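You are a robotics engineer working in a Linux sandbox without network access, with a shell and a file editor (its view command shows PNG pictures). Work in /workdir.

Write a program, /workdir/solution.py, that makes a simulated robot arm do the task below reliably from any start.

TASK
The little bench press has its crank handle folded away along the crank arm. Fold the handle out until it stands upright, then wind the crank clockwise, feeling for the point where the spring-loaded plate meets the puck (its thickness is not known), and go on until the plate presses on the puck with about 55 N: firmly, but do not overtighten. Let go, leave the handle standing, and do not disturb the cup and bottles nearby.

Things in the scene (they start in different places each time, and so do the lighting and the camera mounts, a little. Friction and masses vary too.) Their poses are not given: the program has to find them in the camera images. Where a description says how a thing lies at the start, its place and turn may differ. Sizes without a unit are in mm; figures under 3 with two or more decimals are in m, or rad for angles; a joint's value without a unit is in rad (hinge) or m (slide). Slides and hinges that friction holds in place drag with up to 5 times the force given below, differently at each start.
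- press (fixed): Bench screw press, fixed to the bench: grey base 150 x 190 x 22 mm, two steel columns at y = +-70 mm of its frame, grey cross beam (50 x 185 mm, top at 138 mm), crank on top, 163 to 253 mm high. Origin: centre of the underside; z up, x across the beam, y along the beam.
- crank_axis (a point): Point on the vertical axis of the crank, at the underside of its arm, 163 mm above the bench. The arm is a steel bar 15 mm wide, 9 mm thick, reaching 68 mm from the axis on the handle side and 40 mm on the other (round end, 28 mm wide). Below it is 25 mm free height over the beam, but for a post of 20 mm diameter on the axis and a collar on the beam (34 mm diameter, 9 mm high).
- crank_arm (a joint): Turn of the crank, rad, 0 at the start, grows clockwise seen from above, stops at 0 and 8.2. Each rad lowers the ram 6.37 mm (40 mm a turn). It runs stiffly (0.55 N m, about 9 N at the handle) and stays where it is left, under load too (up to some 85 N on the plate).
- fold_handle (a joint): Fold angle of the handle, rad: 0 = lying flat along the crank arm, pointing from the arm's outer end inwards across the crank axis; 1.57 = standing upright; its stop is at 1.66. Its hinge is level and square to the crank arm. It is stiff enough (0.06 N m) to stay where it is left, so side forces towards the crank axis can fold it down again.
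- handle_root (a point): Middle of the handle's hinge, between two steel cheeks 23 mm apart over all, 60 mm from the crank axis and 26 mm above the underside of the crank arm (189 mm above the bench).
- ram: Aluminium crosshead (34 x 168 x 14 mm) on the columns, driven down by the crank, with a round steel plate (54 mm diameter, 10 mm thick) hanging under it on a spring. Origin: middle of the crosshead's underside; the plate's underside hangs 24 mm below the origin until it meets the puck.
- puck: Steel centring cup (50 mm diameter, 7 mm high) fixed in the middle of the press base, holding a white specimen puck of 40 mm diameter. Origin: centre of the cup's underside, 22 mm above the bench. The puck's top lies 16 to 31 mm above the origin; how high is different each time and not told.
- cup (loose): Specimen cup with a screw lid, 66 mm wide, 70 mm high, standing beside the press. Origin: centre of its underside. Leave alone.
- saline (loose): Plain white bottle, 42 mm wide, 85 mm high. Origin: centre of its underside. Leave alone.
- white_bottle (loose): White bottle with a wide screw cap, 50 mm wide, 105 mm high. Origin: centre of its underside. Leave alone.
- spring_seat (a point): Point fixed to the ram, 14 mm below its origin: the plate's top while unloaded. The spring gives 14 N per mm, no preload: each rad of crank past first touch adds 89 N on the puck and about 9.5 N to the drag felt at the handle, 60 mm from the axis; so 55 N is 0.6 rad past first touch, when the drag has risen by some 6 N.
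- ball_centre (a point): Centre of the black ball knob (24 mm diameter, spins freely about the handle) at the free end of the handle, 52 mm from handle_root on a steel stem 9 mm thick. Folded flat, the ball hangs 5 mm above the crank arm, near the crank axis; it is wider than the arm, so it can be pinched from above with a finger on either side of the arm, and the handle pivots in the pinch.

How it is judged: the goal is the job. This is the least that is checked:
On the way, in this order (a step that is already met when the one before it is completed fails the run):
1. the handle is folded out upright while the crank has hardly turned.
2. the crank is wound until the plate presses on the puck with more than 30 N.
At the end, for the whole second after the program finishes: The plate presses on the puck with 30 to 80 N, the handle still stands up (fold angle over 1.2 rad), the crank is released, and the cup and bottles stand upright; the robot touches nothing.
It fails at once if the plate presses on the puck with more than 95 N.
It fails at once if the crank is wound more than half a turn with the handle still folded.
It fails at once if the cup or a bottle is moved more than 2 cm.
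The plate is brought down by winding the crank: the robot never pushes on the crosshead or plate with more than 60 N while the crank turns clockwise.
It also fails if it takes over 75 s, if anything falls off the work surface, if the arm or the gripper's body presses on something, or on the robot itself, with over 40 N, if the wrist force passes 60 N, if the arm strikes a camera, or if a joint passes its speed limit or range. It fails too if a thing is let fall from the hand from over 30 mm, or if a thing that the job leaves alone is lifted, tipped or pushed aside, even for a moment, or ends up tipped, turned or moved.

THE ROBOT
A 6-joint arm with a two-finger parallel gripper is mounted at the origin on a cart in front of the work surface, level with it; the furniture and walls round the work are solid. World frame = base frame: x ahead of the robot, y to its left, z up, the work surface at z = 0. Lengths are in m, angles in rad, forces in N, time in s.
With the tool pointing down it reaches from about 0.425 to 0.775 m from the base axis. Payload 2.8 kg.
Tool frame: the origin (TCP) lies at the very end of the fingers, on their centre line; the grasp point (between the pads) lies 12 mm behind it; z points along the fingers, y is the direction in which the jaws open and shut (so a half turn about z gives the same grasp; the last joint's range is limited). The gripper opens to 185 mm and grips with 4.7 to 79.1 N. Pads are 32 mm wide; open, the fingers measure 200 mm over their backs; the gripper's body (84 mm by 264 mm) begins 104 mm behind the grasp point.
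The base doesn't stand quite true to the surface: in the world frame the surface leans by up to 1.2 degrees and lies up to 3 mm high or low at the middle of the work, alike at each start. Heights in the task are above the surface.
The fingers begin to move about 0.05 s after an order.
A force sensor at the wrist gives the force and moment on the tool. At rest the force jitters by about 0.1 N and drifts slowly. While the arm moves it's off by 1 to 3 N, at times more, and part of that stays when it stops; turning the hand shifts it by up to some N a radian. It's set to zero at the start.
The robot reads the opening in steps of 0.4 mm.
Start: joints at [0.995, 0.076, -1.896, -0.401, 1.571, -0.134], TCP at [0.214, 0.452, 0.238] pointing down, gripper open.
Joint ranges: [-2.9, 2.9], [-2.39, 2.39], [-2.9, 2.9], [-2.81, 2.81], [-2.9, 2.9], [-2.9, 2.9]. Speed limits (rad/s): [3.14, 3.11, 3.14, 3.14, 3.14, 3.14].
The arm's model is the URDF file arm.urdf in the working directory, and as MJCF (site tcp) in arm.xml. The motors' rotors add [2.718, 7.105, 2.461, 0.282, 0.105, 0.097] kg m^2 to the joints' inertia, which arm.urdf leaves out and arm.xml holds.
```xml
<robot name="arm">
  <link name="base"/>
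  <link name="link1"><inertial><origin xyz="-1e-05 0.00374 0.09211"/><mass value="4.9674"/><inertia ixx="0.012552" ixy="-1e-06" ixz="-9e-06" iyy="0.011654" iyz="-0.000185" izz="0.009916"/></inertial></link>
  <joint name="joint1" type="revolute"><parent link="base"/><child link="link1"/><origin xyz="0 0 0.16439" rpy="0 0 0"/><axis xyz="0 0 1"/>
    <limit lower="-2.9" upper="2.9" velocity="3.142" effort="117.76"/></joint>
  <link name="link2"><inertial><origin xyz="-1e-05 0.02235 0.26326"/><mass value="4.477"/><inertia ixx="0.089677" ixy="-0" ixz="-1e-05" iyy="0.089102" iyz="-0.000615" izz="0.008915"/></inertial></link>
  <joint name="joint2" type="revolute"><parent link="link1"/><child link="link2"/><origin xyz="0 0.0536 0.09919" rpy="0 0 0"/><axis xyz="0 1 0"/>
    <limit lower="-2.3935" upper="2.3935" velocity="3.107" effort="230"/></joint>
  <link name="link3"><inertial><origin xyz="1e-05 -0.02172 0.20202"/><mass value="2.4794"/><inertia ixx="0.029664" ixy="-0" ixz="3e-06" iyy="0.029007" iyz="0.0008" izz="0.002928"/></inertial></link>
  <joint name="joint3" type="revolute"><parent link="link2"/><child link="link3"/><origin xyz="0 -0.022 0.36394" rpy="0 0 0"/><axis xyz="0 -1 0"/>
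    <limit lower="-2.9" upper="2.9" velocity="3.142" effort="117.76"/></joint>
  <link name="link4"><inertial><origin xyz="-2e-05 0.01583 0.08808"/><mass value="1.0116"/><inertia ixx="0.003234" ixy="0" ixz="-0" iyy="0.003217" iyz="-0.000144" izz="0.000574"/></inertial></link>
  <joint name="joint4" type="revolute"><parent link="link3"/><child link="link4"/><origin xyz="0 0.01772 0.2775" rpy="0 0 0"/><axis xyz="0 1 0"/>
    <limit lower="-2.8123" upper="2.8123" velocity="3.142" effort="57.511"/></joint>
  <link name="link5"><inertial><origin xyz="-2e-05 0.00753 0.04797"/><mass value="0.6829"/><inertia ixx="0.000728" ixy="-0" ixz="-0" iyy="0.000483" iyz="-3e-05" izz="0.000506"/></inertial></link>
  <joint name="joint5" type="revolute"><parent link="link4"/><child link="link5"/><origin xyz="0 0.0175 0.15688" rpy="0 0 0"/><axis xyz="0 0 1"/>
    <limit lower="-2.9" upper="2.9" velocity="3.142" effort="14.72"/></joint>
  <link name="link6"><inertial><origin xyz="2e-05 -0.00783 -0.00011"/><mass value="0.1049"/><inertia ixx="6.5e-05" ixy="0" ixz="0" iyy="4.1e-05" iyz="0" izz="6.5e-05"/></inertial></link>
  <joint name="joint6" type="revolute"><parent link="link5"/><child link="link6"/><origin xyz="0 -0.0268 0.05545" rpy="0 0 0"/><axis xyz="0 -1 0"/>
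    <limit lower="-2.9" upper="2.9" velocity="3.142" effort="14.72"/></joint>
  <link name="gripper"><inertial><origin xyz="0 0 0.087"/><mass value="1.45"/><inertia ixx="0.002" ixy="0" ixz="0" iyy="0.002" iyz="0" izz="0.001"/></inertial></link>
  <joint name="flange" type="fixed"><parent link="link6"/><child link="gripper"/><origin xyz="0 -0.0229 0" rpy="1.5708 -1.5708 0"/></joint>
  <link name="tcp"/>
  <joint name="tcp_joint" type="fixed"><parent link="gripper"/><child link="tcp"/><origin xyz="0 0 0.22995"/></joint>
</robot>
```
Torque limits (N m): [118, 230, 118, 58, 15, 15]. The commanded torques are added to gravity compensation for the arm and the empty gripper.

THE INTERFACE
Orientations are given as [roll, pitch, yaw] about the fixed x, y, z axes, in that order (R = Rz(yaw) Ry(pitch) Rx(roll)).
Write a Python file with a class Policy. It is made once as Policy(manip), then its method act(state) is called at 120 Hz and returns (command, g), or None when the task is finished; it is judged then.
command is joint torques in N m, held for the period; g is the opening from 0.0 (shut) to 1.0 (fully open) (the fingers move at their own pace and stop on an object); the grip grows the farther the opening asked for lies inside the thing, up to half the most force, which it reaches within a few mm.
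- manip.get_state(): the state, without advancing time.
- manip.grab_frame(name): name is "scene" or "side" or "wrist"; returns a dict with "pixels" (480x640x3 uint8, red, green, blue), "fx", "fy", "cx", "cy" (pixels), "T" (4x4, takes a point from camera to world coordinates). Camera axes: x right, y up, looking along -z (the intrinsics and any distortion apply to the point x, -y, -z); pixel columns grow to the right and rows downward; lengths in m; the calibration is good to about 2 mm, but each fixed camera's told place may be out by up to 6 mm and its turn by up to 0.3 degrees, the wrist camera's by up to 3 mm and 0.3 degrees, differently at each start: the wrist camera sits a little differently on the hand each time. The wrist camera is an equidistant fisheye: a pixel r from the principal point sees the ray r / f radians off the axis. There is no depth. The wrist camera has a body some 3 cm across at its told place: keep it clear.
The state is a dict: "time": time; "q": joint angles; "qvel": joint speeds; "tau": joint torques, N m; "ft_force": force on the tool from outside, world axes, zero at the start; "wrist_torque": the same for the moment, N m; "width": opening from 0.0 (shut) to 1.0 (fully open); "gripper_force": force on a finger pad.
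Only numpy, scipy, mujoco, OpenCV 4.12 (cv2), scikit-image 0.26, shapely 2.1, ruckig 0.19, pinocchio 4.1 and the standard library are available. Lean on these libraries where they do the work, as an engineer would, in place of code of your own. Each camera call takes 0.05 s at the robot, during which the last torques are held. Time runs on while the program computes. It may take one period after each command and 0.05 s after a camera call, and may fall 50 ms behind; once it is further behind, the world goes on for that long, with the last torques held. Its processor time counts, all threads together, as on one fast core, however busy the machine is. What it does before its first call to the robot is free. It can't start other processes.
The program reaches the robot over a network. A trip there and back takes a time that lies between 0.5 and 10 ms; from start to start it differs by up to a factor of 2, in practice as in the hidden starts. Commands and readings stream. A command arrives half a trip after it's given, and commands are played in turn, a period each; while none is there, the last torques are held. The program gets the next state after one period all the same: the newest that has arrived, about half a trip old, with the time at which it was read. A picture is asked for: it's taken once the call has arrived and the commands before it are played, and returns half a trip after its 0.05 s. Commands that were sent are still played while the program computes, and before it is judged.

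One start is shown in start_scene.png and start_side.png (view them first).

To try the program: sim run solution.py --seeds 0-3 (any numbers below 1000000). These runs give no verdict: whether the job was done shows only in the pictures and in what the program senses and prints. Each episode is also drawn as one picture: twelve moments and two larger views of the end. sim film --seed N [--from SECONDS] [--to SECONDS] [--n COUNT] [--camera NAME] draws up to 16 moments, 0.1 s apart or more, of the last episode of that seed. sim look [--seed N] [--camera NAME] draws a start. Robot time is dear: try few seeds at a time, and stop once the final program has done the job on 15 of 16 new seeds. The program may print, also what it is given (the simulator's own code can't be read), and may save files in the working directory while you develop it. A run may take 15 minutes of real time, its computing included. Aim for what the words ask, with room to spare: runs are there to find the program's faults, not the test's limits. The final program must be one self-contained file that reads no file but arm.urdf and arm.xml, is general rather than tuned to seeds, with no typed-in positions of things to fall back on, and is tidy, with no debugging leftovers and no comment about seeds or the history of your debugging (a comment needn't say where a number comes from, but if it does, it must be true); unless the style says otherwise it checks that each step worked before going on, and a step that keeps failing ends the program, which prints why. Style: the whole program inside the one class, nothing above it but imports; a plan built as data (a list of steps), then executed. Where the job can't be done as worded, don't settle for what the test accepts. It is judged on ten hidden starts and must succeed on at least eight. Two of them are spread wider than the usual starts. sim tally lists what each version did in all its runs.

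View /workdir/start_scene.png

View /workdir/start_side.png

```bash
cd /workdir; ls -la; cat arm.xml; sim --help; nproc
```

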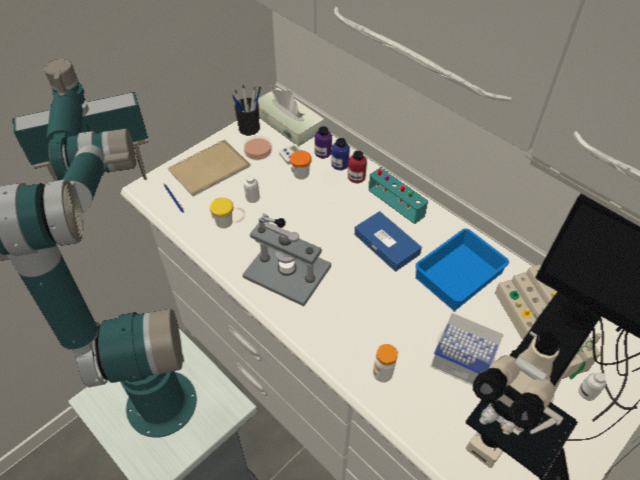

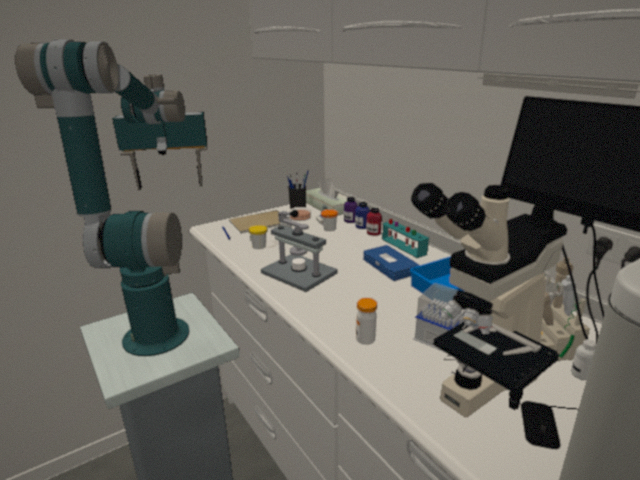

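```text
total 988
drwxr-xr-x  3 agent agent   4096 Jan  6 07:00 .
drwxr-xr-x 23 root  root    4096 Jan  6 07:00 ..
-rw-r--r--  1 agent agent   3038 Jan  1  1970 arm.urdf
-rw-r--r--  1 agent agent   2077 Jan  1  1970 arm.xml
drwxr-xr-x  2 agent agent   4096 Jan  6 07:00 pics
-rw-r--r--  1 agent agent 484653 Jan  1  1970 start_scene.png
-rw-r--r--  1 agent agent 500034 Jan  1  1970 start_side.png
<mujoco model="arm">
  <compiler angle="radian" eulerseq="XYZ"/>
  <worldbody>
    <body name="link1" pos="0 0 0.16439" euler="0 0 0">
      <joint name="joint1" axis="0 0 1" range="-2.9 2.9" armature="2.72"/>
      <inertial pos="-1e-05 0.00374 0.09211" mass="4.9674" fullinertia="0.012552 0.011654 0.009916 -1e-06 -9e-06 -0.000185"/>
      <body name="link2" pos="0 0.0536 0.09919" euler="0 0 0">
        <joint name="joint2" axis="0 1 0" range="-2.3935 2.3935" armature="7.1"/>
        <inertial pos="-1e-05 0.02235 0.26326" mass="4.477" fullinertia="0.089677 0.089102 0.008915 -0 -1e-05 -0.000615"/>
        <body name="link3" pos="0 -0.022 0.36394" euler="0 0 0">
          <joint name="joint3" axis="0 -1 0" range="-2.9 2.9" armature="2.46"/>
          <inertial pos="1e-05 -0.02172 0.20202" mass="2.4794" fullinertia="0.029664 0.029007 0.002928 -0 3e-06 0.0008"/>
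          <body name="link4" pos="0 0.01772 0.2775" euler="0 0 0">
            <joint name="joint4" axis="0 1 0" range="-2.8123 2.8123" armature="0.282"/>
            <inertial pos="-2e-05 0.01583 0.08808" mass="1.0116" fullinertia="0.003234 0.003217 0.000574 0 -0 -0.000144"/>
            <body name="link5" pos="0 0.0175 0.15688" euler="0 0 0">
              <joint name="joint5" axis="0 0 1" range="-2.9 2.9" armature="0.105"/>
              <inertial pos="-2e-05 0.00753 0.04797" mass="0.6829" fullinertia="0.000728 0.000483 0.000506 -0 -0 -3e-05"/>
              <body name="link6" pos="0 -0.0268 0.05545" euler="0 0 0">
                <joint name="joint6" axis="0 -1 0" range="-2.9 2.9" armature="0.0966"/>
                <inertial pos="2e-05 -0.00783 -0.00011" mass="0.1049" fullinertia="6.5e-05 4.1e-05 6.5e-05 0 0 0"/>
                <body name="gripper" pos="0 -0.0229 0" euler="1.5708 -1.5708 0">
                  <inertial pos="0 0 0.087" mass="1.45" diaginertia="0.002 0.002 0.001"/>
                  <site name="tcp" pos="0 0 0.22995"/>
                </body>
              </body>
            </body>
          </body>
        </body>
      </body>
    </body>
  </worldbody>
</mujoco>usage: sim [-h] {run,look,film,tally} ...

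positional arguments:
  {run,look,film,tally}

options:
  -h, --help            show this help message and exit
4
```

```bash
cd /workdir; for c in run look film tally; do sim $c --help; done; sim tally; python -c "import sys;print(sys.version)"; for s in 1 2 3 4 5 6; do sim look --seed $s; done; sim look --seed 1 --camera wrist; ls pics
```

```text
usage: sim run [-h] [--seeds SEEDS] [--film] program

positional arguments:
  program

options:
  -h, --help     show this help message and exit
  --seeds SEEDS
  --film
usage: sim look [-h] [--seed SEED] [--camera CAMERA]

options:
  -h, --help       show this help message and exit
  --seed SEED
  --camera CAMERA
usage: sim film [-h] [--seed SEED] [--from START] [--to STOP] [--n N]
                [--camera CAMERA]

options:
  -h, --help       show this help message and exit
  --seed SEED
  --from START
  --to STOP
  --n N
  --camera CAMERA
usage: sim tally [-h] [program]

positional arguments:
  program

options:
  -h, --help  show this help message and exit
no runs yet
3.13.15 (main, Aug  5 2026, 12:25:43) [GCC 15.3.0]
picture: /workdir/pics/look_1.png
picture: /workdir/pics/look_2.png
picture: /workdir/pics/look_3.png
picture: /workdir/pics/look_4.png
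picture: /workdir/pics/look_5.png
picture: /workdir/pics/look_6.png
picture: /workdir/pics/look_7.png
look_1.png
look_2.png
look_3.png
look_4.png
look_5.png
look_6.png
look_7.png
```

```bash
cd /workdir; python -c "
import cv2,numpy as np
im=[cv2.imread(f'pics/look_{i}.png') for i in range(1,8)]
print([i.shape for i in im])
cv2.imwrite('/tmp/m.png',np.vstack([np.hstack(im[:3]),np.hstack(im[3:6])]))"
```

View /tmp/m.png

View /workdir/pics/look_7.png

```text
[(480, 640, 3), (480, 640, 3), (480, 640, 3), (480, 640, 3), (480, 640, 3), (480, 640, 3), (480, 640, 3)]
```

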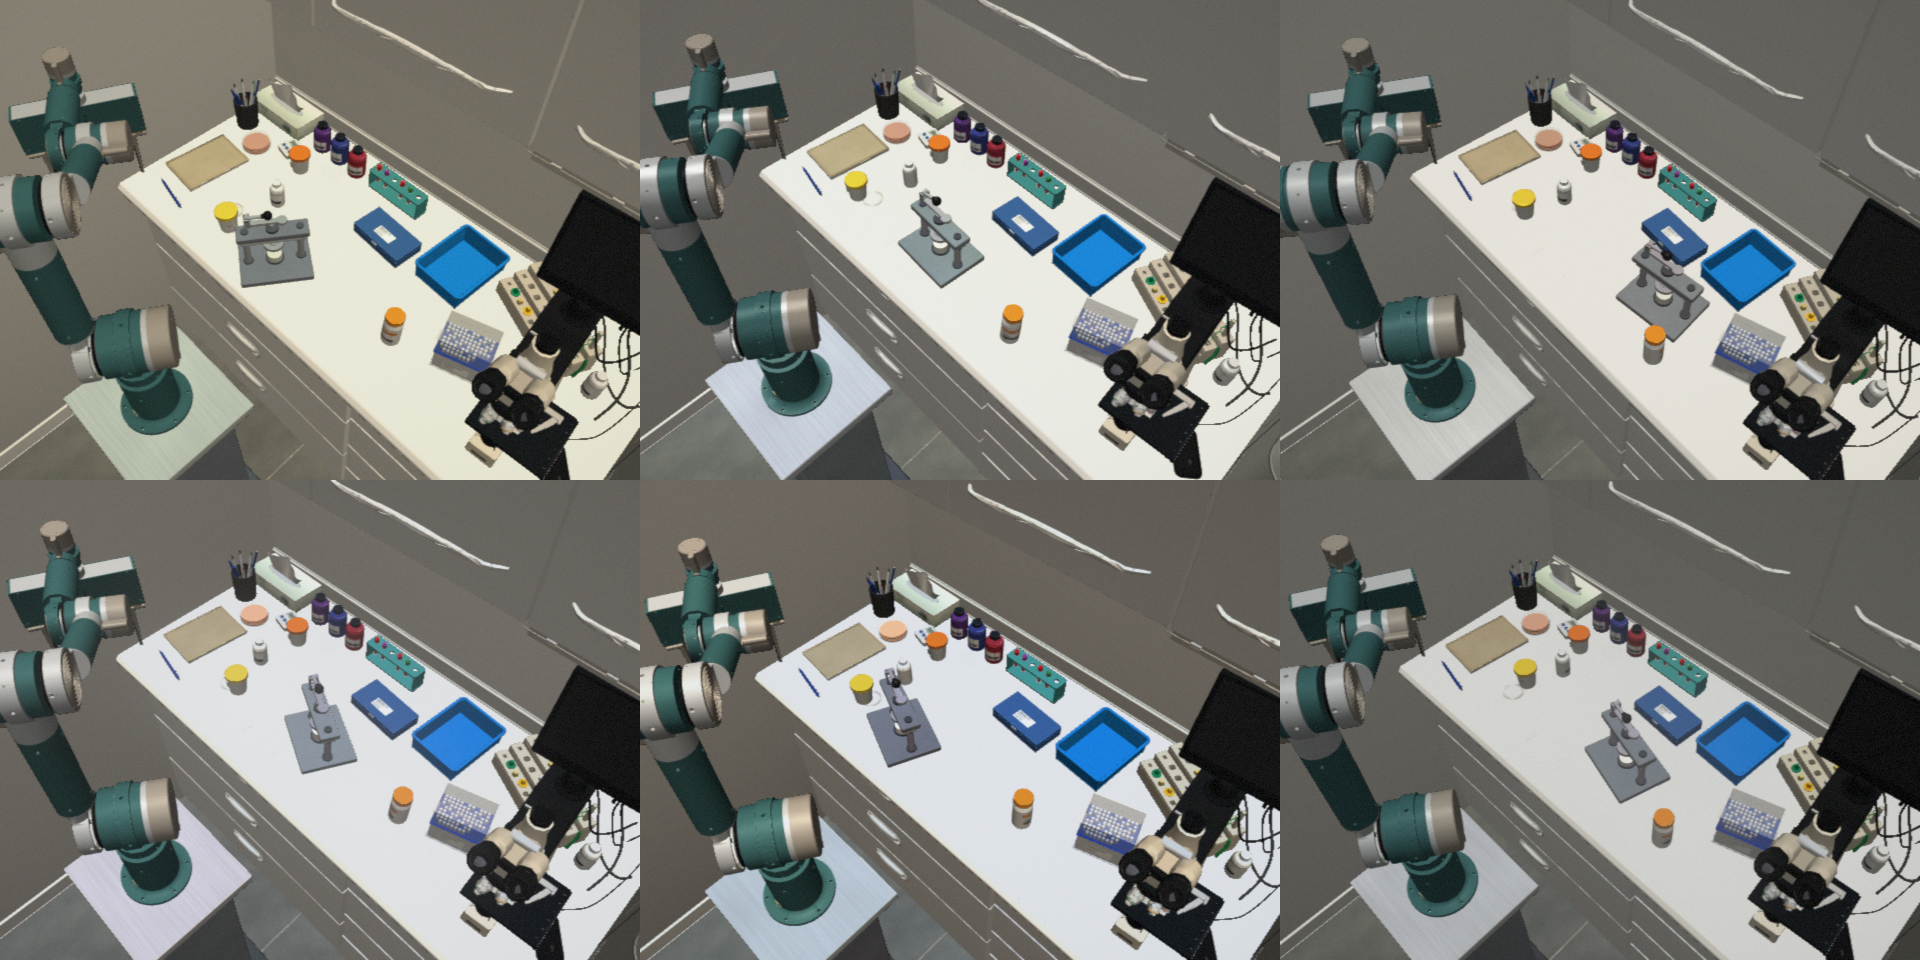

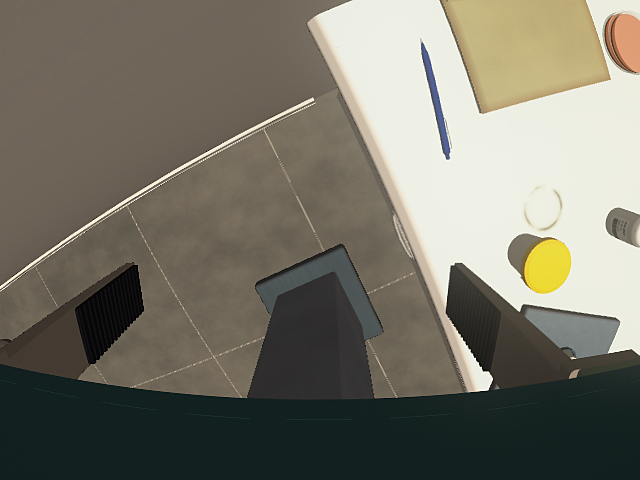

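```bash
mkdir -p /workdir/dev && cd /workdir; cat > dev/grab.py <<'E'
import numpy as np, pickle, time, os
class Policy:
    def __init__(s,m):
        s.m=m
    def act(s,st):
        fr={n:s.m.grab_frame(n) for n in("scene","side","wrist")}
        k=len([f for f in os.listdir('dev') if f.startswith('g_')])
        pickle.dump((st,fr),open(f'dev/g_{time.time_ns()}.pkl','wb'))
        print(st)
        for n,f in fr.items(): print(n,{k:(np.round(v,4).tolist()) for k,v in f.items() if k!='pixels'})
        return None
E
sim run dev/grab.py --seeds 0-3; ls dev
```

```text
seed 0: ran (1.47 s)
  peaks (forces smoothed over 0.04 s; joint_speed as a share of its limit): {'wrist_N': 0.06, 'joint_speed': 0.0}
  printed:
    {'time': 0.0, 'q': array([ 0.99498622,  0.07674004, -1.89643617, -0.40049888,  1.57079517,
           -0.13401656]), 'qvel': array([ 1.30664093e-03, -7.55358247e-04, -2.63827329e-03, -1.09306193e-03,
           -2.17272973e-03, -8.51290984e-05]), 'tau': array([ 2.14297158e-01, -2.04424207e+01,  1.80786450e+01, -5.41198979e+00,
            1.12077845e-02,  1.00751989e-02]), 'ft_force': array([0., 0., 0.]), 'wrist_torque': array([-8.55757320e-05, -1.20407789e-03,  7.28359237e-04]), 'gripper_force': 0.0, 'width': 0.9996315960559107}
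    scene {'fx': 597.7235, 'fy': 597.7235, 'cx': 319.9149, 'cy': 241.4954, 'T': [[0.7027, 0.5622, -0.436, -0.1597], [-0.7114, 0.5448, -0.4441, -0.6759], [-0.0121, 0.6222, 0.7827, 1.2753], [0.0, 0.0, 0.0, 1.0]]}
    side {'fx': 459.6731, 'fy': 459.6731, 'cx': 323.0311, 'cy': 239.0516, 'T': [[0.8223, 0.2314, -0.5199, -0.1961], [-0.569, 0.3154, -0.7595, -1.0258], [-0.0118, 0.9203, 0.391, 0.6518], [0.0, 0.0, 0.0, 1.0]]}
    wrist {'fx': 395.5877, 'fy': 395.5877, 'cx': 323.1802, 'cy': 239.2509, 'T': [[0.9041, 0.4127, 0.1105, 0.267], [-0.4272, 0.8742, 0.2306, 0.5204], [-0.0014, -0.2557, 0.9668, 0.448], [0.0, 0.0, 0.0, 1.0]]}
seed 1: ran (1.46 s)
  peaks (forces smoothed over 0.04 s; joint_speed as a share of its limit): {'wrist_N': 0.06, 'joint_speed': 0.0}
  printed:
    {'time': 0.0, 'q': array([ 0.99499399,  0.07674716, -1.896447  , -0.40050661,  1.57079737,
           -0.13399602]), 'qvel': array([-0.00048992,  0.00051109, -0.0022551 , -0.00011993,  0.00282654,
            0.00218172]), 'tau': array([  0.21968849, -20.47502202,  18.09094991,  -5.40829766,
             0.03868079,   0.02328248]), 'ft_force': array([0., 0., 0.]), 'wrist_torque': array([0.01395595, 0.00930343, 0.00525875]), 'gripper_force': 0.0, 'width': 0.9996315960559107}
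    scene {'fx': 597.7235, 'fy': 597.7235, 'cx': 319.9149, 'cy': 241.4954, 'T': [[0.7114, 0.5426, -0.4466, -0.1435], [-0.7027, 0.5559, -0.444, -0.6575], [0.0074, 0.6297, 0.7768, 1.2779], [0.0, 0.0, 0.0, 1.0]]}
    side {'fx': 459.6731, 'fy': 459.6731, 'cx': 323.0311, 'cy': 239.0516, 'T': [[0.828, 0.2363, -0.5085, -0.1787], [-0.5607, 0.3499, -0.7505, -1.0207], [0.0006, 0.9065, 0.4222, 0.6751], [0.0, 0.0, 0.0, 1.0]]}
    wrist {'fx': 395.5877, 'fy': 395.5877, 'cx': 323.1802, 'cy': 239.2509, 'T': [[0.9041, 0.4127, 0.1105, 0.267], [-0.4272, 0.8742, 0.2306, 0.5204], [-0.0014, -0.2557, 0.9668, 0.4479], [0.0, 0.0, 0.0, 1.0]]}
seed 2: ran (1.47 s)
  peaks (forces smoothed over 0.04 s; joint_speed as a share of its limit): {'wrist_N': 0.06, 'joint_speed': 0.0}
  printed:
    {'time': 0.0, 'q': array([ 0.99500444,  0.07674743, -1.89644201, -0.4004996 ,  1.57078892,
           -0.13398979]), 'qvel': array([-0.0008139 , -0.00111095,  0.0016155 ,  0.00092555,  0.0015677 ,
           -0.00199543]), 'tau': array([ 2.14386471e-01, -2.04969370e+01,  1.80776734e+01, -5.41248542e+00,
            1.34636869e-02, -1.77781117e-02]), 'ft_force': array([0., 0., 0.]), 'wrist_torque': array([-0.00021424,  0.00202749,  0.00152892]), 'gripper_force': 0.0, 'width': 0.9996315960559107}
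    scene {'fx': 597.7235, 'fy': 597.7235, 'cx': 319.9149, 'cy': 241.4954, 'T': [[0.7164, 0.5404, -0.4413, -0.1644], [-0.6976, 0.5654, -0.4401, -0.6761], [0.0117, 0.6231, 0.782, 1.2839], [0.0, 0.0, 0.0, 1.0]]}
    side {'fx': 459.6731, 'fy': 459.6731, 'cx': 323.0311, 'cy': 239.0516, 'T': [[0.8323, 0.2207, -0.5084, -0.1736], [-0.5542, 0.3183, -0.7691, -1.0258], [-0.008, 0.9219, 0.3872, 0.6703], [0.0, 0.0, 0.0, 1.0]]}
    wrist {'fx': 395.5877, 'fy': 395.5877, 'cx': 323.1802, 'cy': 239.2509, 'T': [[0.9041, 0.4127, 0.1105, 0.267], [-0.4272, 0.8742, 0.2306, 0.5204], [-0.0014, -0.2557, 0.9668, 0.4479], [0.0, 0.0, 0.0, 1.0]]}
seed 3: ran (1.47 s)
  peaks (forces smoothed over 0.04 s; joint_speed as a share of its limit): {'wrist_N': 0.06, 'joint_speed': 0.0}
  printed:
    {'time': 0.0, 'q': array([ 0.99499691,  0.07674603, -1.89644977, -0.40050048,  1.57080782,
           -0.13400011]), 'qvel': array([-0.00124174,  0.00135118,  0.00024772,  0.0014427 , -0.00051972,
           -0.00138534]), 'tau': array([ 1.93578139e-01, -2.05337563e+01,  1.80720725e+01, -5.38459315e+00,
            2.51956093e-02, -3.43475470e-03]), 'ft_force': array([0., 0., 0.]), 'wrist_torque': array([-0.01098674,  0.00172083,  0.00837547]), 'gripper_force': 0.0, 'width': 0.9996315960559107}
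    scene {'fx': 597.7235, 'fy': 597.7235, 'cx': 319.9149, 'cy': 241.4954, 'T': [[0.7402, 0.5108, -0.4372, -0.1549], [-0.6718, 0.5892, -0.4489, -0.6644], [0.0283, 0.626, 0.7793, 1.2881], [0.0, 0.0, 0.0, 1.0]]}
    side {'fx': 459.6731, 'fy': 459.6731, 'cx': 323.0311, 'cy': 239.0516, 'T': [[0.8349, 0.1919, -0.5158, -0.1966], [-0.549, 0.3564, -0.756, -1.0282], [0.0388, 0.9144, 0.4029, 0.6668], [0.0, 0.0, 0.0, 1.0]]}
    wrist {'fx': 395.5877, 'fy': 395.5877, 'cx': 323.1802, 'cy': 239.2509, 'T': [[0.9041, 0.4127, 0.1105, 0.267], [-0.4272, 0.8742, 0.2306, 0.5204], [-0.0014, -0.2557, 0.9668, 0.448], [0.0, 0.0, 0.0, 1.0]]}
4 run
g_1799218950443787323.pkl
g_1799218951113678692.pkl
g_1799218951162361618.pkl
g_1799218953137381152.pkl
grab.py
```

```bash
cd /workdir; cat > /tmp/a.py <<'E'
import pickle,glob,numpy as np,cv2,mujoco
np.set_printoptions(precision=4,suppress=True)
F=[pickle.load(open(f,'rb')) for f in sorted(glob.glob('dev/g_*'))]
rows=[]
for st,fr in F:
    f=fr['scene'];T=f['T'];print(T[:3,3])
    rows.append(np.hstack([cv2.resize(fr['scene']['pixels'][170:350,200:440],None,fx=3,fy=3,interpolation=cv2.INTER_CUBIC),cv2.resize(fr['side']['pixels'][170:350,200:440],None,fx=3,fy=3,interpolation=cv2.INTER_CUBIC)]))
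cv2.imwrite('/tmp/m.png',np.vstack(rows)[...,::-1])
m=mujoco.MjModel.from_xml_path('arm.xml');d=mujoco.MjData(m);d.qpos[:]=st['q'];mujoco.mj_forward(m,d)
H=np.eye(4);H[:3,:3]=d.site_xmat[0].reshape(3,3);H[:3,3]=d.site_xpos[0];print(H);print(np.linalg.inv(H)@fr['wrist']['T'])
def ray(f,u,v):
    r=f['T'][:3,:3]@np.array([(u-f['cx'])/f['fx'],-(v-f['cy'])/f['fy'],-1]);return f['T'][:3,3],r
f=[x[1] for x in F if abs(x[1]['scene']['T'][0,3]+.1435)<1e-3][0]['scene']
for uv,z in [((267,215),.189),((120,185),0),((275,85),0),((500,480),0),((600,290),0),((226,210),.07),((394,316),.1)]:
    o,r=ray(f,*uv);print(uv,o+r*(z-o[2])/r[2])
E
python /tmp/a.py
```

View /tmp/m.png

```text
[-0.1435 -0.6575  1.2779]
[-0.1549 -0.6644  1.2881]
[-0.1644 -0.6761  1.2839]
[-0.1597 -0.6759  1.2753]
[[ 0.4276  0.904  -0.001   0.2135]
 [ 0.904  -0.4276 -0.0016  0.4516]
 [-0.0019 -0.0003 -1.      0.2377]
 [ 0.      0.      0.      1.    ]]
[[ 0.0004  0.9672  0.2539  0.0847]
 [ 1.     -0.0007  0.001   0.0189]
 [ 0.0012  0.2539 -0.9672 -0.2104]
 [ 0.      0.      0.      1.    ]]
(267, 215) [0.4488 0.1138 0.189 ]
(120, 185) [0.3181 0.6415 0.    ]
(275, 85) [0.9733 0.6828 0.    ]
(500, 480) [ 0.4102 -0.6445  0.    ]
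(600, 290) [ 0.9973 -0.5496  0.    ]
(226, 210) [0.446  0.2892 0.07  ]
(394, 316) [ 0.5006 -0.2609  0.1   ]
```

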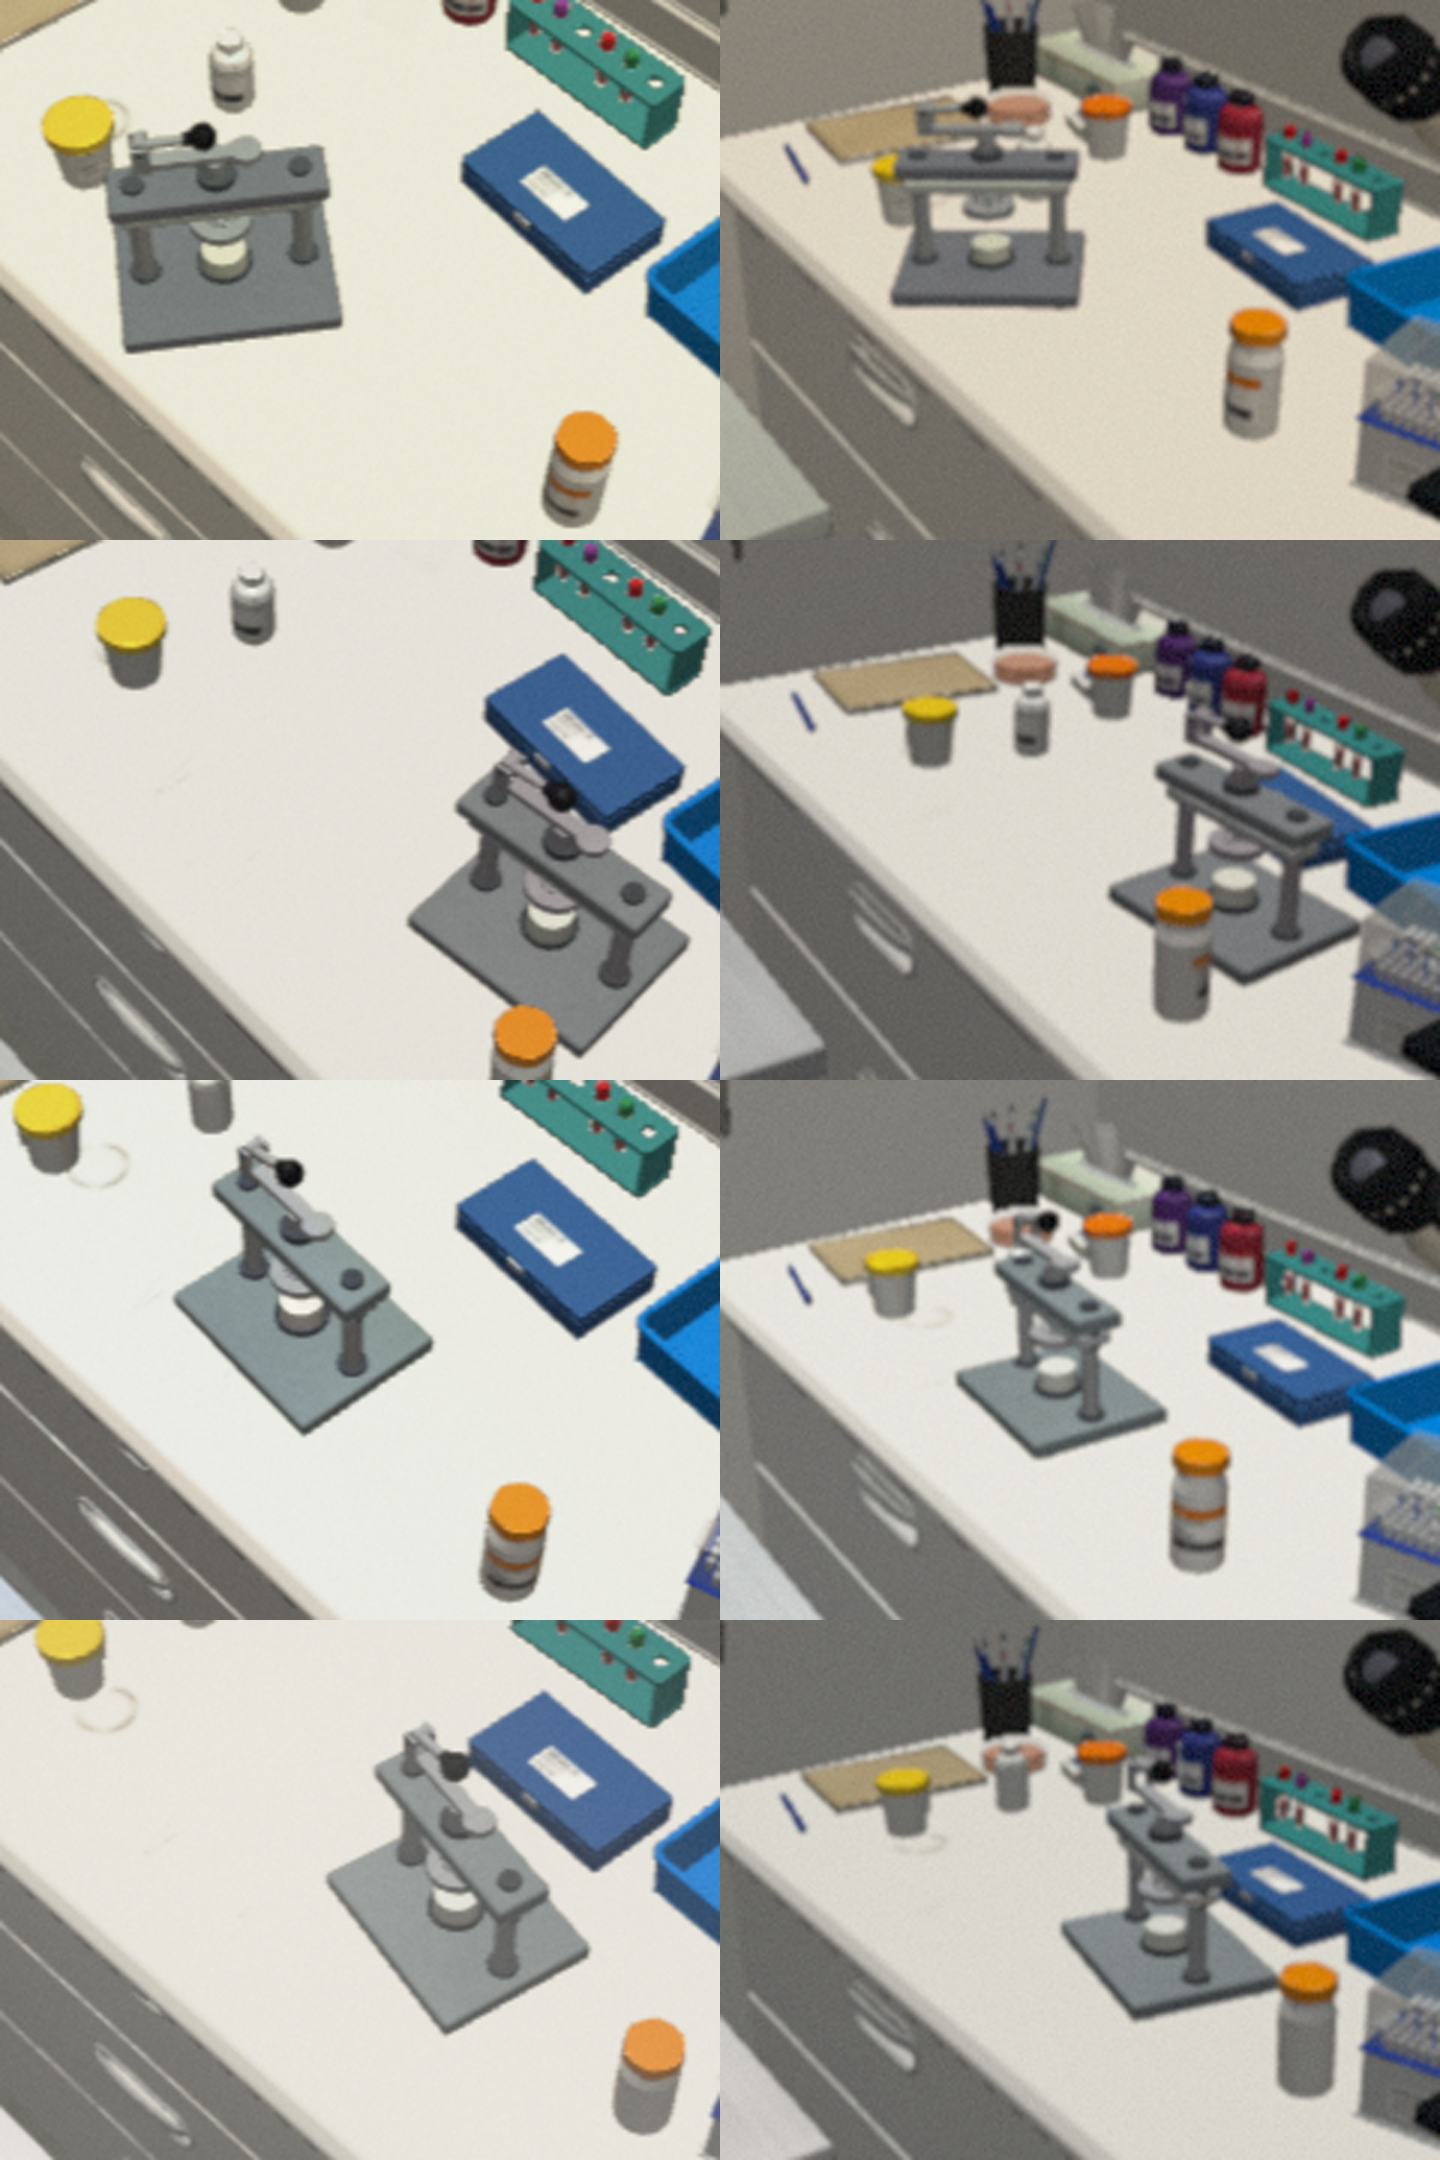

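```bash
cd /workdir; cat > /tmp/a.py <<'E'
import pickle,glob,numpy as np,cv2
F=[pickle.load(open(f,'rb')) for f in sorted(glob.glob('dev/g_*'))]
fr=F[0][1]
def proj(f,P):
    c=(P-f['T'][:3,3])@f['T'][:3,:3];return np.stack([f['cx']+f['fx']*c[:,0]/-c[:,2],f['cy']-f['fy']*c[:,1]/-c[:,2]],1)
o=[]
for n in('scene','side'):
    im=cv2.resize(np.clip(fr[n]['pixels']*1.3,0,255).astype('u1'),None,fx=1.5,fy=1.5);o.append(im)
cv2.imwrite('/tmp/m.png',np.hstack(o)[...,::-1])
E
python /tmp/a.py
```

View /tmp/m.png

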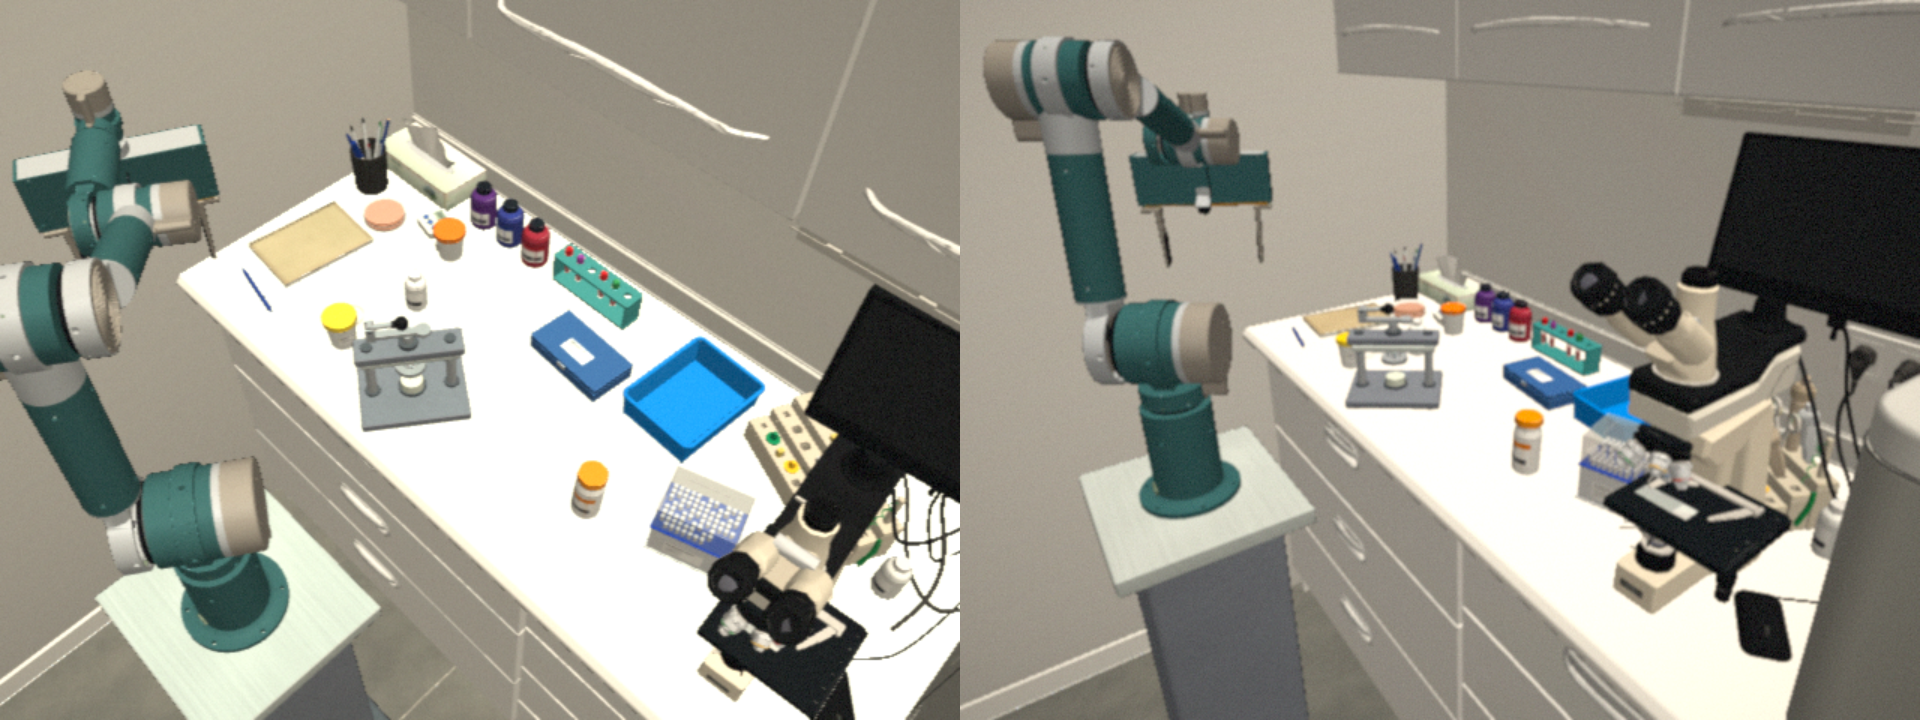

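```bash
cd /workdir; cat > /tmp/a.py <<'E'
import pickle,glob,numpy as np,cv2,time
from scipy import ndimage
np.set_printoptions(precision=4,suppress=True)
F=[pickle.load(open(f,'rb')) for f in sorted(glob.glob('dev/g_*'))]
fr=F[0][1]
def ray(f,u,v):
    r=f['T'][:3,:3]@np.array([(u-f['cx'])/f['fx'],-(v-f['cy'])/f['fy'],-1]);return f['T'][:3,3],r/np.linalg.norm(r)
for a,b in [((795,228),(720,95)),((733,578),(637,287)),((767,137),(688,25)),((875,289),(785,134))]:
    A=0;B=0
    for f,uv in((fr['scene'],a),(fr['side'],b)):
        o,r=ray(f,uv[0]/1.5,uv[1]/1.5);P=np.eye(3)-np.outer(r,r);A=A+P;B=B+P@o
    print(np.linalg.solve(A,B))
E
python /tmp/a.py
```

```text
[ 0.6301 -0.3816  0.6046]
[ 0.3213 -0.5573  0.4458]
[ 0.6305 -0.3158  0.6903]
[ 0.6497 -0.4792  0.5648]
```

```bash
cd /workdir; cat > /tmp/a.py <<'E'
import pickle,glob,numpy as np,cv2,time
np.set_printoptions(precision=4,suppress=True)
F=[pickle.load(open(f,'rb')) for f in sorted(glob.glob('dev/g_*'))]
fr=F[0][1]
def ray(f,u,v):
    r=f['T'][:3,:3]@np.array([(u-f['cx'])/f['fx'],-(v-f['cy'])/f['fy'],-1]);return f['T'][:3,3],r/np.linalg.norm(r)
for a,b in [((795,228),(720,95)),((767,137),(688,25)),((502,5),(515,26)),((87,84),(232,94)),((870,192),(768,20)),((470,40),(496,77))]:
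    A=0;B=0;L=[]
    for f,uv in((fr['scene'],a),(fr['side'],b)):
        o,r=ray(f,uv[0]/1.5,uv[1]/1.5);P=np.eye(3)-np.outer(r,r);A=A+P;B=B+P@o;L.append((P,o))
    X=np.linalg.solve(A,B);print(X,[np.linalg.norm(P@(X-o)) for P,o in L])
o=[cv2.resize(fr['scene']['pixels'][20:180,0:180],None,fx=4,fy=4,interpolation=2),cv2.resize(fr['side']['pixels'][30:190,60:240],None,fx=4,fy=4,interpolation=2)]
cv2.imwrite('/tmp/m.png',np.hstack(o)[...,::-1])
E
python /tmp/a.py
```

View /tmp/m.png

```text
[ 0.6301 -0.3816  0.6046] [np.float64(0.0030302799349449933), np.float64(0.0030302799349450106)]
[ 0.6305 -0.3158  0.6903] [np.float64(0.000753247976069169), np.float64(0.0007532479760694526)]
[0.6171 0.0637 0.6926] [np.float64(0.002649710260443746), np.float64(0.0026497102604437603)]
[0.2218 0.4555 0.5741] [np.float64(0.00018494333188919546), np.float64(0.00018494333188927826)]
[ 0.6265 -0.4409  0.6936] [np.float64(0.0021818491110453756), np.float64(0.002181849111045616)]
[0.6302 0.1366 0.6068] [np.float64(0.0009458591255783152), np.float64(0.000945859125578243)]
```

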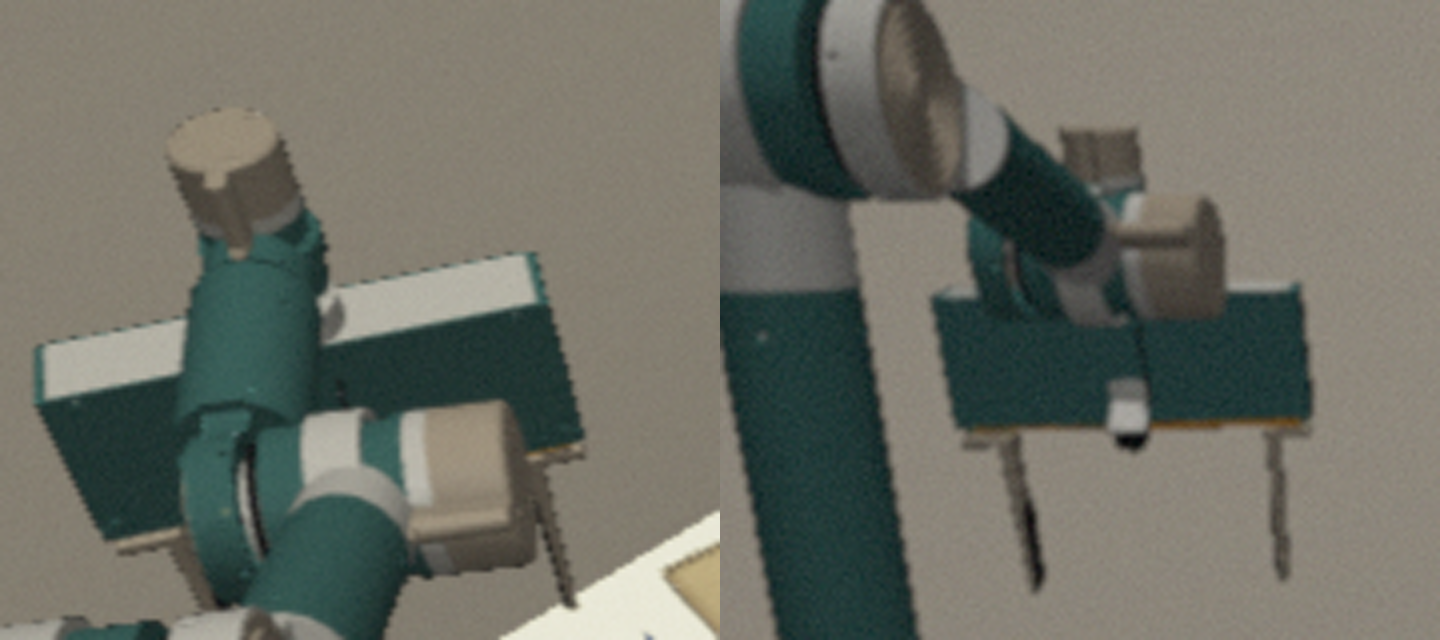

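```bash
cd /workdir; cat > dev/base.py <<'E'
import cv2
import mujoco
import numpy as np
from scipy import ndimage
from scipy.spatial.transform import Rotation


class Policy:
    DT = 1 / 120
    ROOT_Z = 0.189
    def __init__(self, manip):
        self.manip = manip
        self.model = mujoco.MjModel.from_xml_path("arm.xml")
        self.data = mujoco.MjData(self.model)
        self.grip = 1.0
        self.q_ref = None
        self.run = self.execute()
        self.log=[]; self.frames=[]; self.tag=0

    def act(self, state):
        self.state = state
        self.pos, self.rot, self.jac = self.kinematics(state["q"])
        if self.q_ref is None:
            self.q_ref = np.array(state["q"]); self.qd_ref=np.zeros(6); self.qdd_ref=np.zeros(6); self.integral=np.zeros(6)
            self.goal=self.pos.copy(); self.goal_rot=self.rot.copy()
        try: next(self.run)
        except StopIteration:
            import pickle,time
            pickle.dump((np.array(self.log),self.frames),open(f'dev/e_{time.time_ns()}.pkl','wb'))
            return None
        tau=self.servo()
        s=state
        self.log.append(np.r_[s['time'],self.tag,s['q'],s['qvel'],self.q_ref,self.qd_ref,tau,s['tau'],s['ft_force'],s['wrist_torque'],self.pos,self.goal,s['width'],s['gripper_force'],self.integral])
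        return tau, self.grip

    def kinematics(self, q):
        self.data.qpos[:] = q
        mujoco.mj_kinematics(self.model, self.data)
        mujoco.mj_comPos(self.model, self.data)
        jac = np.zeros((6, 6))
        mujoco.mj_jacSite(self.model, self.data, jac[:3], jac[3:], 0)
        return self.data.site_xpos[0].copy(), self.data.site_xmat[0].reshape(3, 3).copy(), jac

    def servo(self):
        q=self.q_ref.copy()
        for _ in range(2):
            pos,rot,jac=self.kinematics(q)
            q+=np.linalg.solve(jac,np.r_[self.goal-pos,Rotation.from_matrix(self.goal_rot@rot.T).as_rotvec()])
        qd=(q-self.q_ref)/self.DT
        self.qdd_ref+=0.5*((qd-self.qd_ref)/self.DT-self.qdd_ref)
        self.q_ref,self.qd_ref=q,qd
        mujoco.mj_crb(self.model,self.data)
        M=np.zeros((6,6)); mujoco.mj_fullM(self.model,M,self.data.qM)
        e=q-qd*2*self.DT-self.state['q']; ed=qd-self.state['qvel']
        self.integral+=M@e*1800*self.DT
        return M@(self.qdd_ref+450*e+36*ed)+self.integral

    @staticmethod
    def down(yaw):
        c,s=np.cos(yaw),np.sin(yaw)
        return np.array([[c,s,0],[s,-c,0],[0,0,-1.]])
    def move(self,pos,yaw,T):
        p0,r0=self.goal.copy(),self.goal_rot.copy()
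        turn=Rotation.from_matrix(self.down(yaw)@r0.T).as_rotvec()
        n=int(T/self.DT)
        for k in range(1,n+1):
            u=k/n; s=u**3*(10-15*u+6*u*u)
            self.goal=p0+s*(pos-p0); self.goal_rot=Rotation.from_rotvec(s*turn).as_matrix()@r0
            yield
    def wait(self,T):
        for _ in range(int(T/self.DT)): yield

    @staticmethod
    def project(frame, pts):
        c=(pts-frame["T"][:3,3])@frame["T"][:3,:3]
        return np.stack([frame['cx']-frame['fx']*c[...,0]/c[...,2],frame['cy']+frame['fy']*c[...,1]/c[...,2]],-1)
    def coarse(self,frame):
        rgb=cv2.GaussianBlur(frame['pixels'].astype(np.float32),(0,0),0.8)
        white=np.percentile(rgb.reshape(-1,3)[::7],90,axis=0)
        rgb/=white
        val=rgb.max(2); sat=1-rgb.min(2)/np.maximum(val,0.02)
        grey=((val>0.22)&(val<0.8)&(sat<0.3)).astype(np.float32)
        lv=np.log(val+0.1)
        blob=cv2.GaussianBlur(lv,(0,0),6)-cv2.GaussianBlur(lv,(0,0),2)
        v,u=np.nonzero((blob==ndimage.maximum_filter(blob,7))&(blob>0.15)&(val<0.3))
        rays=np.c_[(u-frame['cx'])/frame['fx'],(frame['cy']-v)/frame['fy'],-np.ones(len(u))]@frame['T'][:3,:3].T
        eye=frame['T'][:3,3]
        balls=eye+rays*((self.ROOT_Z-eye[2])/rays[:,2:])
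        r=np.hypot(balls[:,0],balls[:,1]); ok=(r>0.35)&(r<0.85)&(balls[:,0]>0.25)
        def ring(a,b,z):
            t=np.linspace(-1,1,9); o=np.ones(9)
            return np.c_[np.r_[a*t,a*t,a*o,-a*o],np.r_[b*o,-b*o,b*t,b*t],np.full(36,z)]
        inside=np.r_[ring(.088,.068,.022),ring(.086,.019,.138)]
        outside=ring(.107,.087,.011)
        yaws=np.radians(np.arange(0,360,4))
        R=Rotation.from_euler('z',yaws[:,None]).as_matrix()
        res=[]
        for b,s in zip(balls[ok],blob[v,u][ok]):
            def share(p):
                w=(p-[.008,0,self.ROOT_Z])@R.transpose(0,2,1)+b
                uv=np.rint(self.project(frame,w)).astype(int)
                return grey[uv[...,1].clip(0,479),uv[...,0].clip(0,639)].mean(1)
            sc=share(inside)-share(outside); k=sc.argmax()
            res.append((sc[k],s,b,yaws[k]))
        return sorted(res,key=lambda r:-r[0])

    def execute(self):
        yield
        f=self.manip.grab_frame('scene'); self.frames.append(f)
        res=self.coarse(f); print(res[:2])
        _,_,b,yaw=res[0]
        yaw=yaw%np.pi
        self.tag=1
        yield from self.move(np.r_[b[:2],0.24],yaw,3.0)
        yield from self.wait(0.5)
        self.frames.append(self.manip.grab_frame('wrist'))
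        yield from self.wait(0.2)
        self.tag=2; self.grip=0.25
        d=np.array([np.cos(yaw),np.sin(yaw),0]); c=np.r_[b[:2],0.229]
        yield from self.move(c+0.06*d,yaw,1.2)
        yield from self.wait(0.5)
        self.frames.append(self.manip.grab_frame('wrist'))
        self.tag=3; a=0;w=0
        while a<7.5:
            w=min(w+self.DT,0.6); a+=w*self.DT
            self.goal=c+0.06*np.array([np.cos(yaw-a),np.sin(yaw-a),0]); yield
        self.tag=4
        yield from self.wait(0.7)
E
cat > /tmp/a.py <<'E'
import sys,pickle,glob,numpy as np,cv2,time
sys.path.insert(0,'dev');from base import Policy
np.set_printoptions(precision=3,suppress=True)
p=Policy(None)
for f in sorted(glob.glob('dev/g_*')):
    st,fr=pickle.load(open(f,'rb'));t=time.time();r=p.coarse(fr['scene']);print(time.time()-t,len(r))
    for x in r[:3]:print('  %.2f %.2f'%x[:2],x[2],np.degrees(x[3]))
p.kinematics(st['q']);p.act
import mujoco;print(mujoco.__version__);print(mujoco.mj_fullM.__doc__)
E
python /tmp/a.py
```

```text
0.19768428802490234 55
  0.78 0.86 [0.447 0.115 0.189] 140.0
  0.38 0.57 [0.78  0.258 0.189] 72.0
  0.35 0.75 [ 0.562 -0.522  0.189] 328.0
0.17358088493347168 65
  0.72 0.62 [ 0.551 -0.165  0.189] 96.00000000000001
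  0.40 0.16 [ 0.471 -0.531  0.189] 188.0
  0.38 0.32 [ 0.676 -0.511  0.189] 216.0
0.17352032661437988 66
  0.58 0.92 [0.5   0.073 0.189] 80.0
  0.39 0.51 [0.776 0.263 0.189] 72.0
  0.39 0.61 [ 0.584 -0.514  0.189] 100.0
0.12093257904052734 44
  0.58 0.48 [ 0.548 -0.063  0.189] 68.0
  0.44 0.30 [ 0.497 -0.512  0.189] 56.0
  0.43 0.36 [0.779 0.257 0.189] 72.0
3.10.0
mj_fullM(m: mujoco._structs.MjModel, d: mujoco._structs.MjData, dst: typing.Annotated[numpy.typing.NDArray[numpy.float64], "[m, n]", "flags.writeable", "flags.c_contiguous"]) -> None

Convert sparse inertia matrix into full (i.e. dense) matrix.
```

```bash
cd /workdir; sed -i 's/mujoco.mj_crb(self.model,self.data)/mujoco.mj_makeM(self.model,self.data)/; s/mj_fullM(self.model,M,self.data.qM)/mj_fullM(self.model,self.data,M)/' dev/base.py; python - <<'E'
import sys,pickle,glob,numpy as np
sys.path.insert(0,'dev');from base import Policy
st,fr=pickle.load(open(sorted(glob.glob('dev/g_*'))[0],'rb'))
class M:
    def grab_frame(s,n):return fr[n]
p=Policy(M())
for i in range(5):print(p.act(st))
E
sim run dev/base.py --seeds 1-3
```

```text
(array([ 0.0533199 , -0.21193363,  0.2781938 , -0.02718879, -0.012002  ,
       -0.0076872 ]), 1.0)
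[(np.float32(0.7777778), np.float32(0.863703), array([0.44707589, 0.11546855, 0.189     ]), np.float64(2.443460952792061)), (np.float32(0.375), np.float32(0.56814456), array([0.78032441, 0.2580939 , 0.189     ]), np.float64(1.2566370614359172))]
(array([ 0.04705279, -0.22211841,  0.2743959 , -0.02715567, -0.01217849,
       -0.00816419]), 1.0)
(array([ 0.01144492, -0.27998521,  0.2528174 , -0.02696746, -0.01318127,
       -0.0108743 ]), 1.0)
(array([-0.05135738, -0.38204511,  0.21475937, -0.02663551, -0.01494987,
       -0.01565418]), 1.0)
(array([-0.13586979, -0.51938298,  0.16354661, -0.02618876, -0.01732986,
       -0.02208639]), 1.0)
seed 1: ran (20.43 s, 0.07 s of it while the program computed)
  peaks (forces smoothed over 0.04 s; joint_speed as a share of its limit): {'wrist_N': 2.68, 'joint_speed': 0.45}
  printed:
    [(np.float32(0.8055556), np.float32(0.8670157), array([0.44881483, 0.11377319, 0.189     ]), np.float64(2.443460952792061)), (np.float32(0.3611111), np.float32(0.5571157), array([0.78032441, 0.2580939 , 0.189     ]), np.float64(1.2566370614359172))]
seed 2: ran (20.45 s, 0.05 s of it while the program computed)
  peaks (forces smoothed over 0.04 s; joint_speed as a share of its limit): {'wrist_N': 2.64, 'joint_speed': 0.27}
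  printed:
    [(np.float32(0.5694444), np.float32(0.9304955), array([0.49997578, 0.0727685 , 0.189     ]), np.float64(1.3962634015954636)), (np.float32(0.40277776), np.float32(0.6156054), array([ 0.5840668 , -0.51418372,  0.189     ]), np.float64(1.7453292519943295))]
seed 3: ran (20.41 s)
  peaks (forces smoothed over 0.04 s; joint_speed as a share of its limit): {'wrist_N': 2.57, 'joint_speed': 0.45}
  printed:
    [(np.float32(0.6666666), np.float32(0.6141847), array([ 0.5526974 , -0.16343312,  0.189     ]), np.float64(1.6755160819145565)), (np.float32(0.375), np.float32(0.32378018), array([ 0.67576127, -0.51129789,  0.189     ]), np.float64(3.7699111843077517))]
seed 1 drawn, picture: /workdir/pics/film_7_1.png
seed 2 drawn, picture: /workdir/pics/film_7_2.png
seed 3 drawn, picture: /workdir/pics/film_7_3.png
3 run
```

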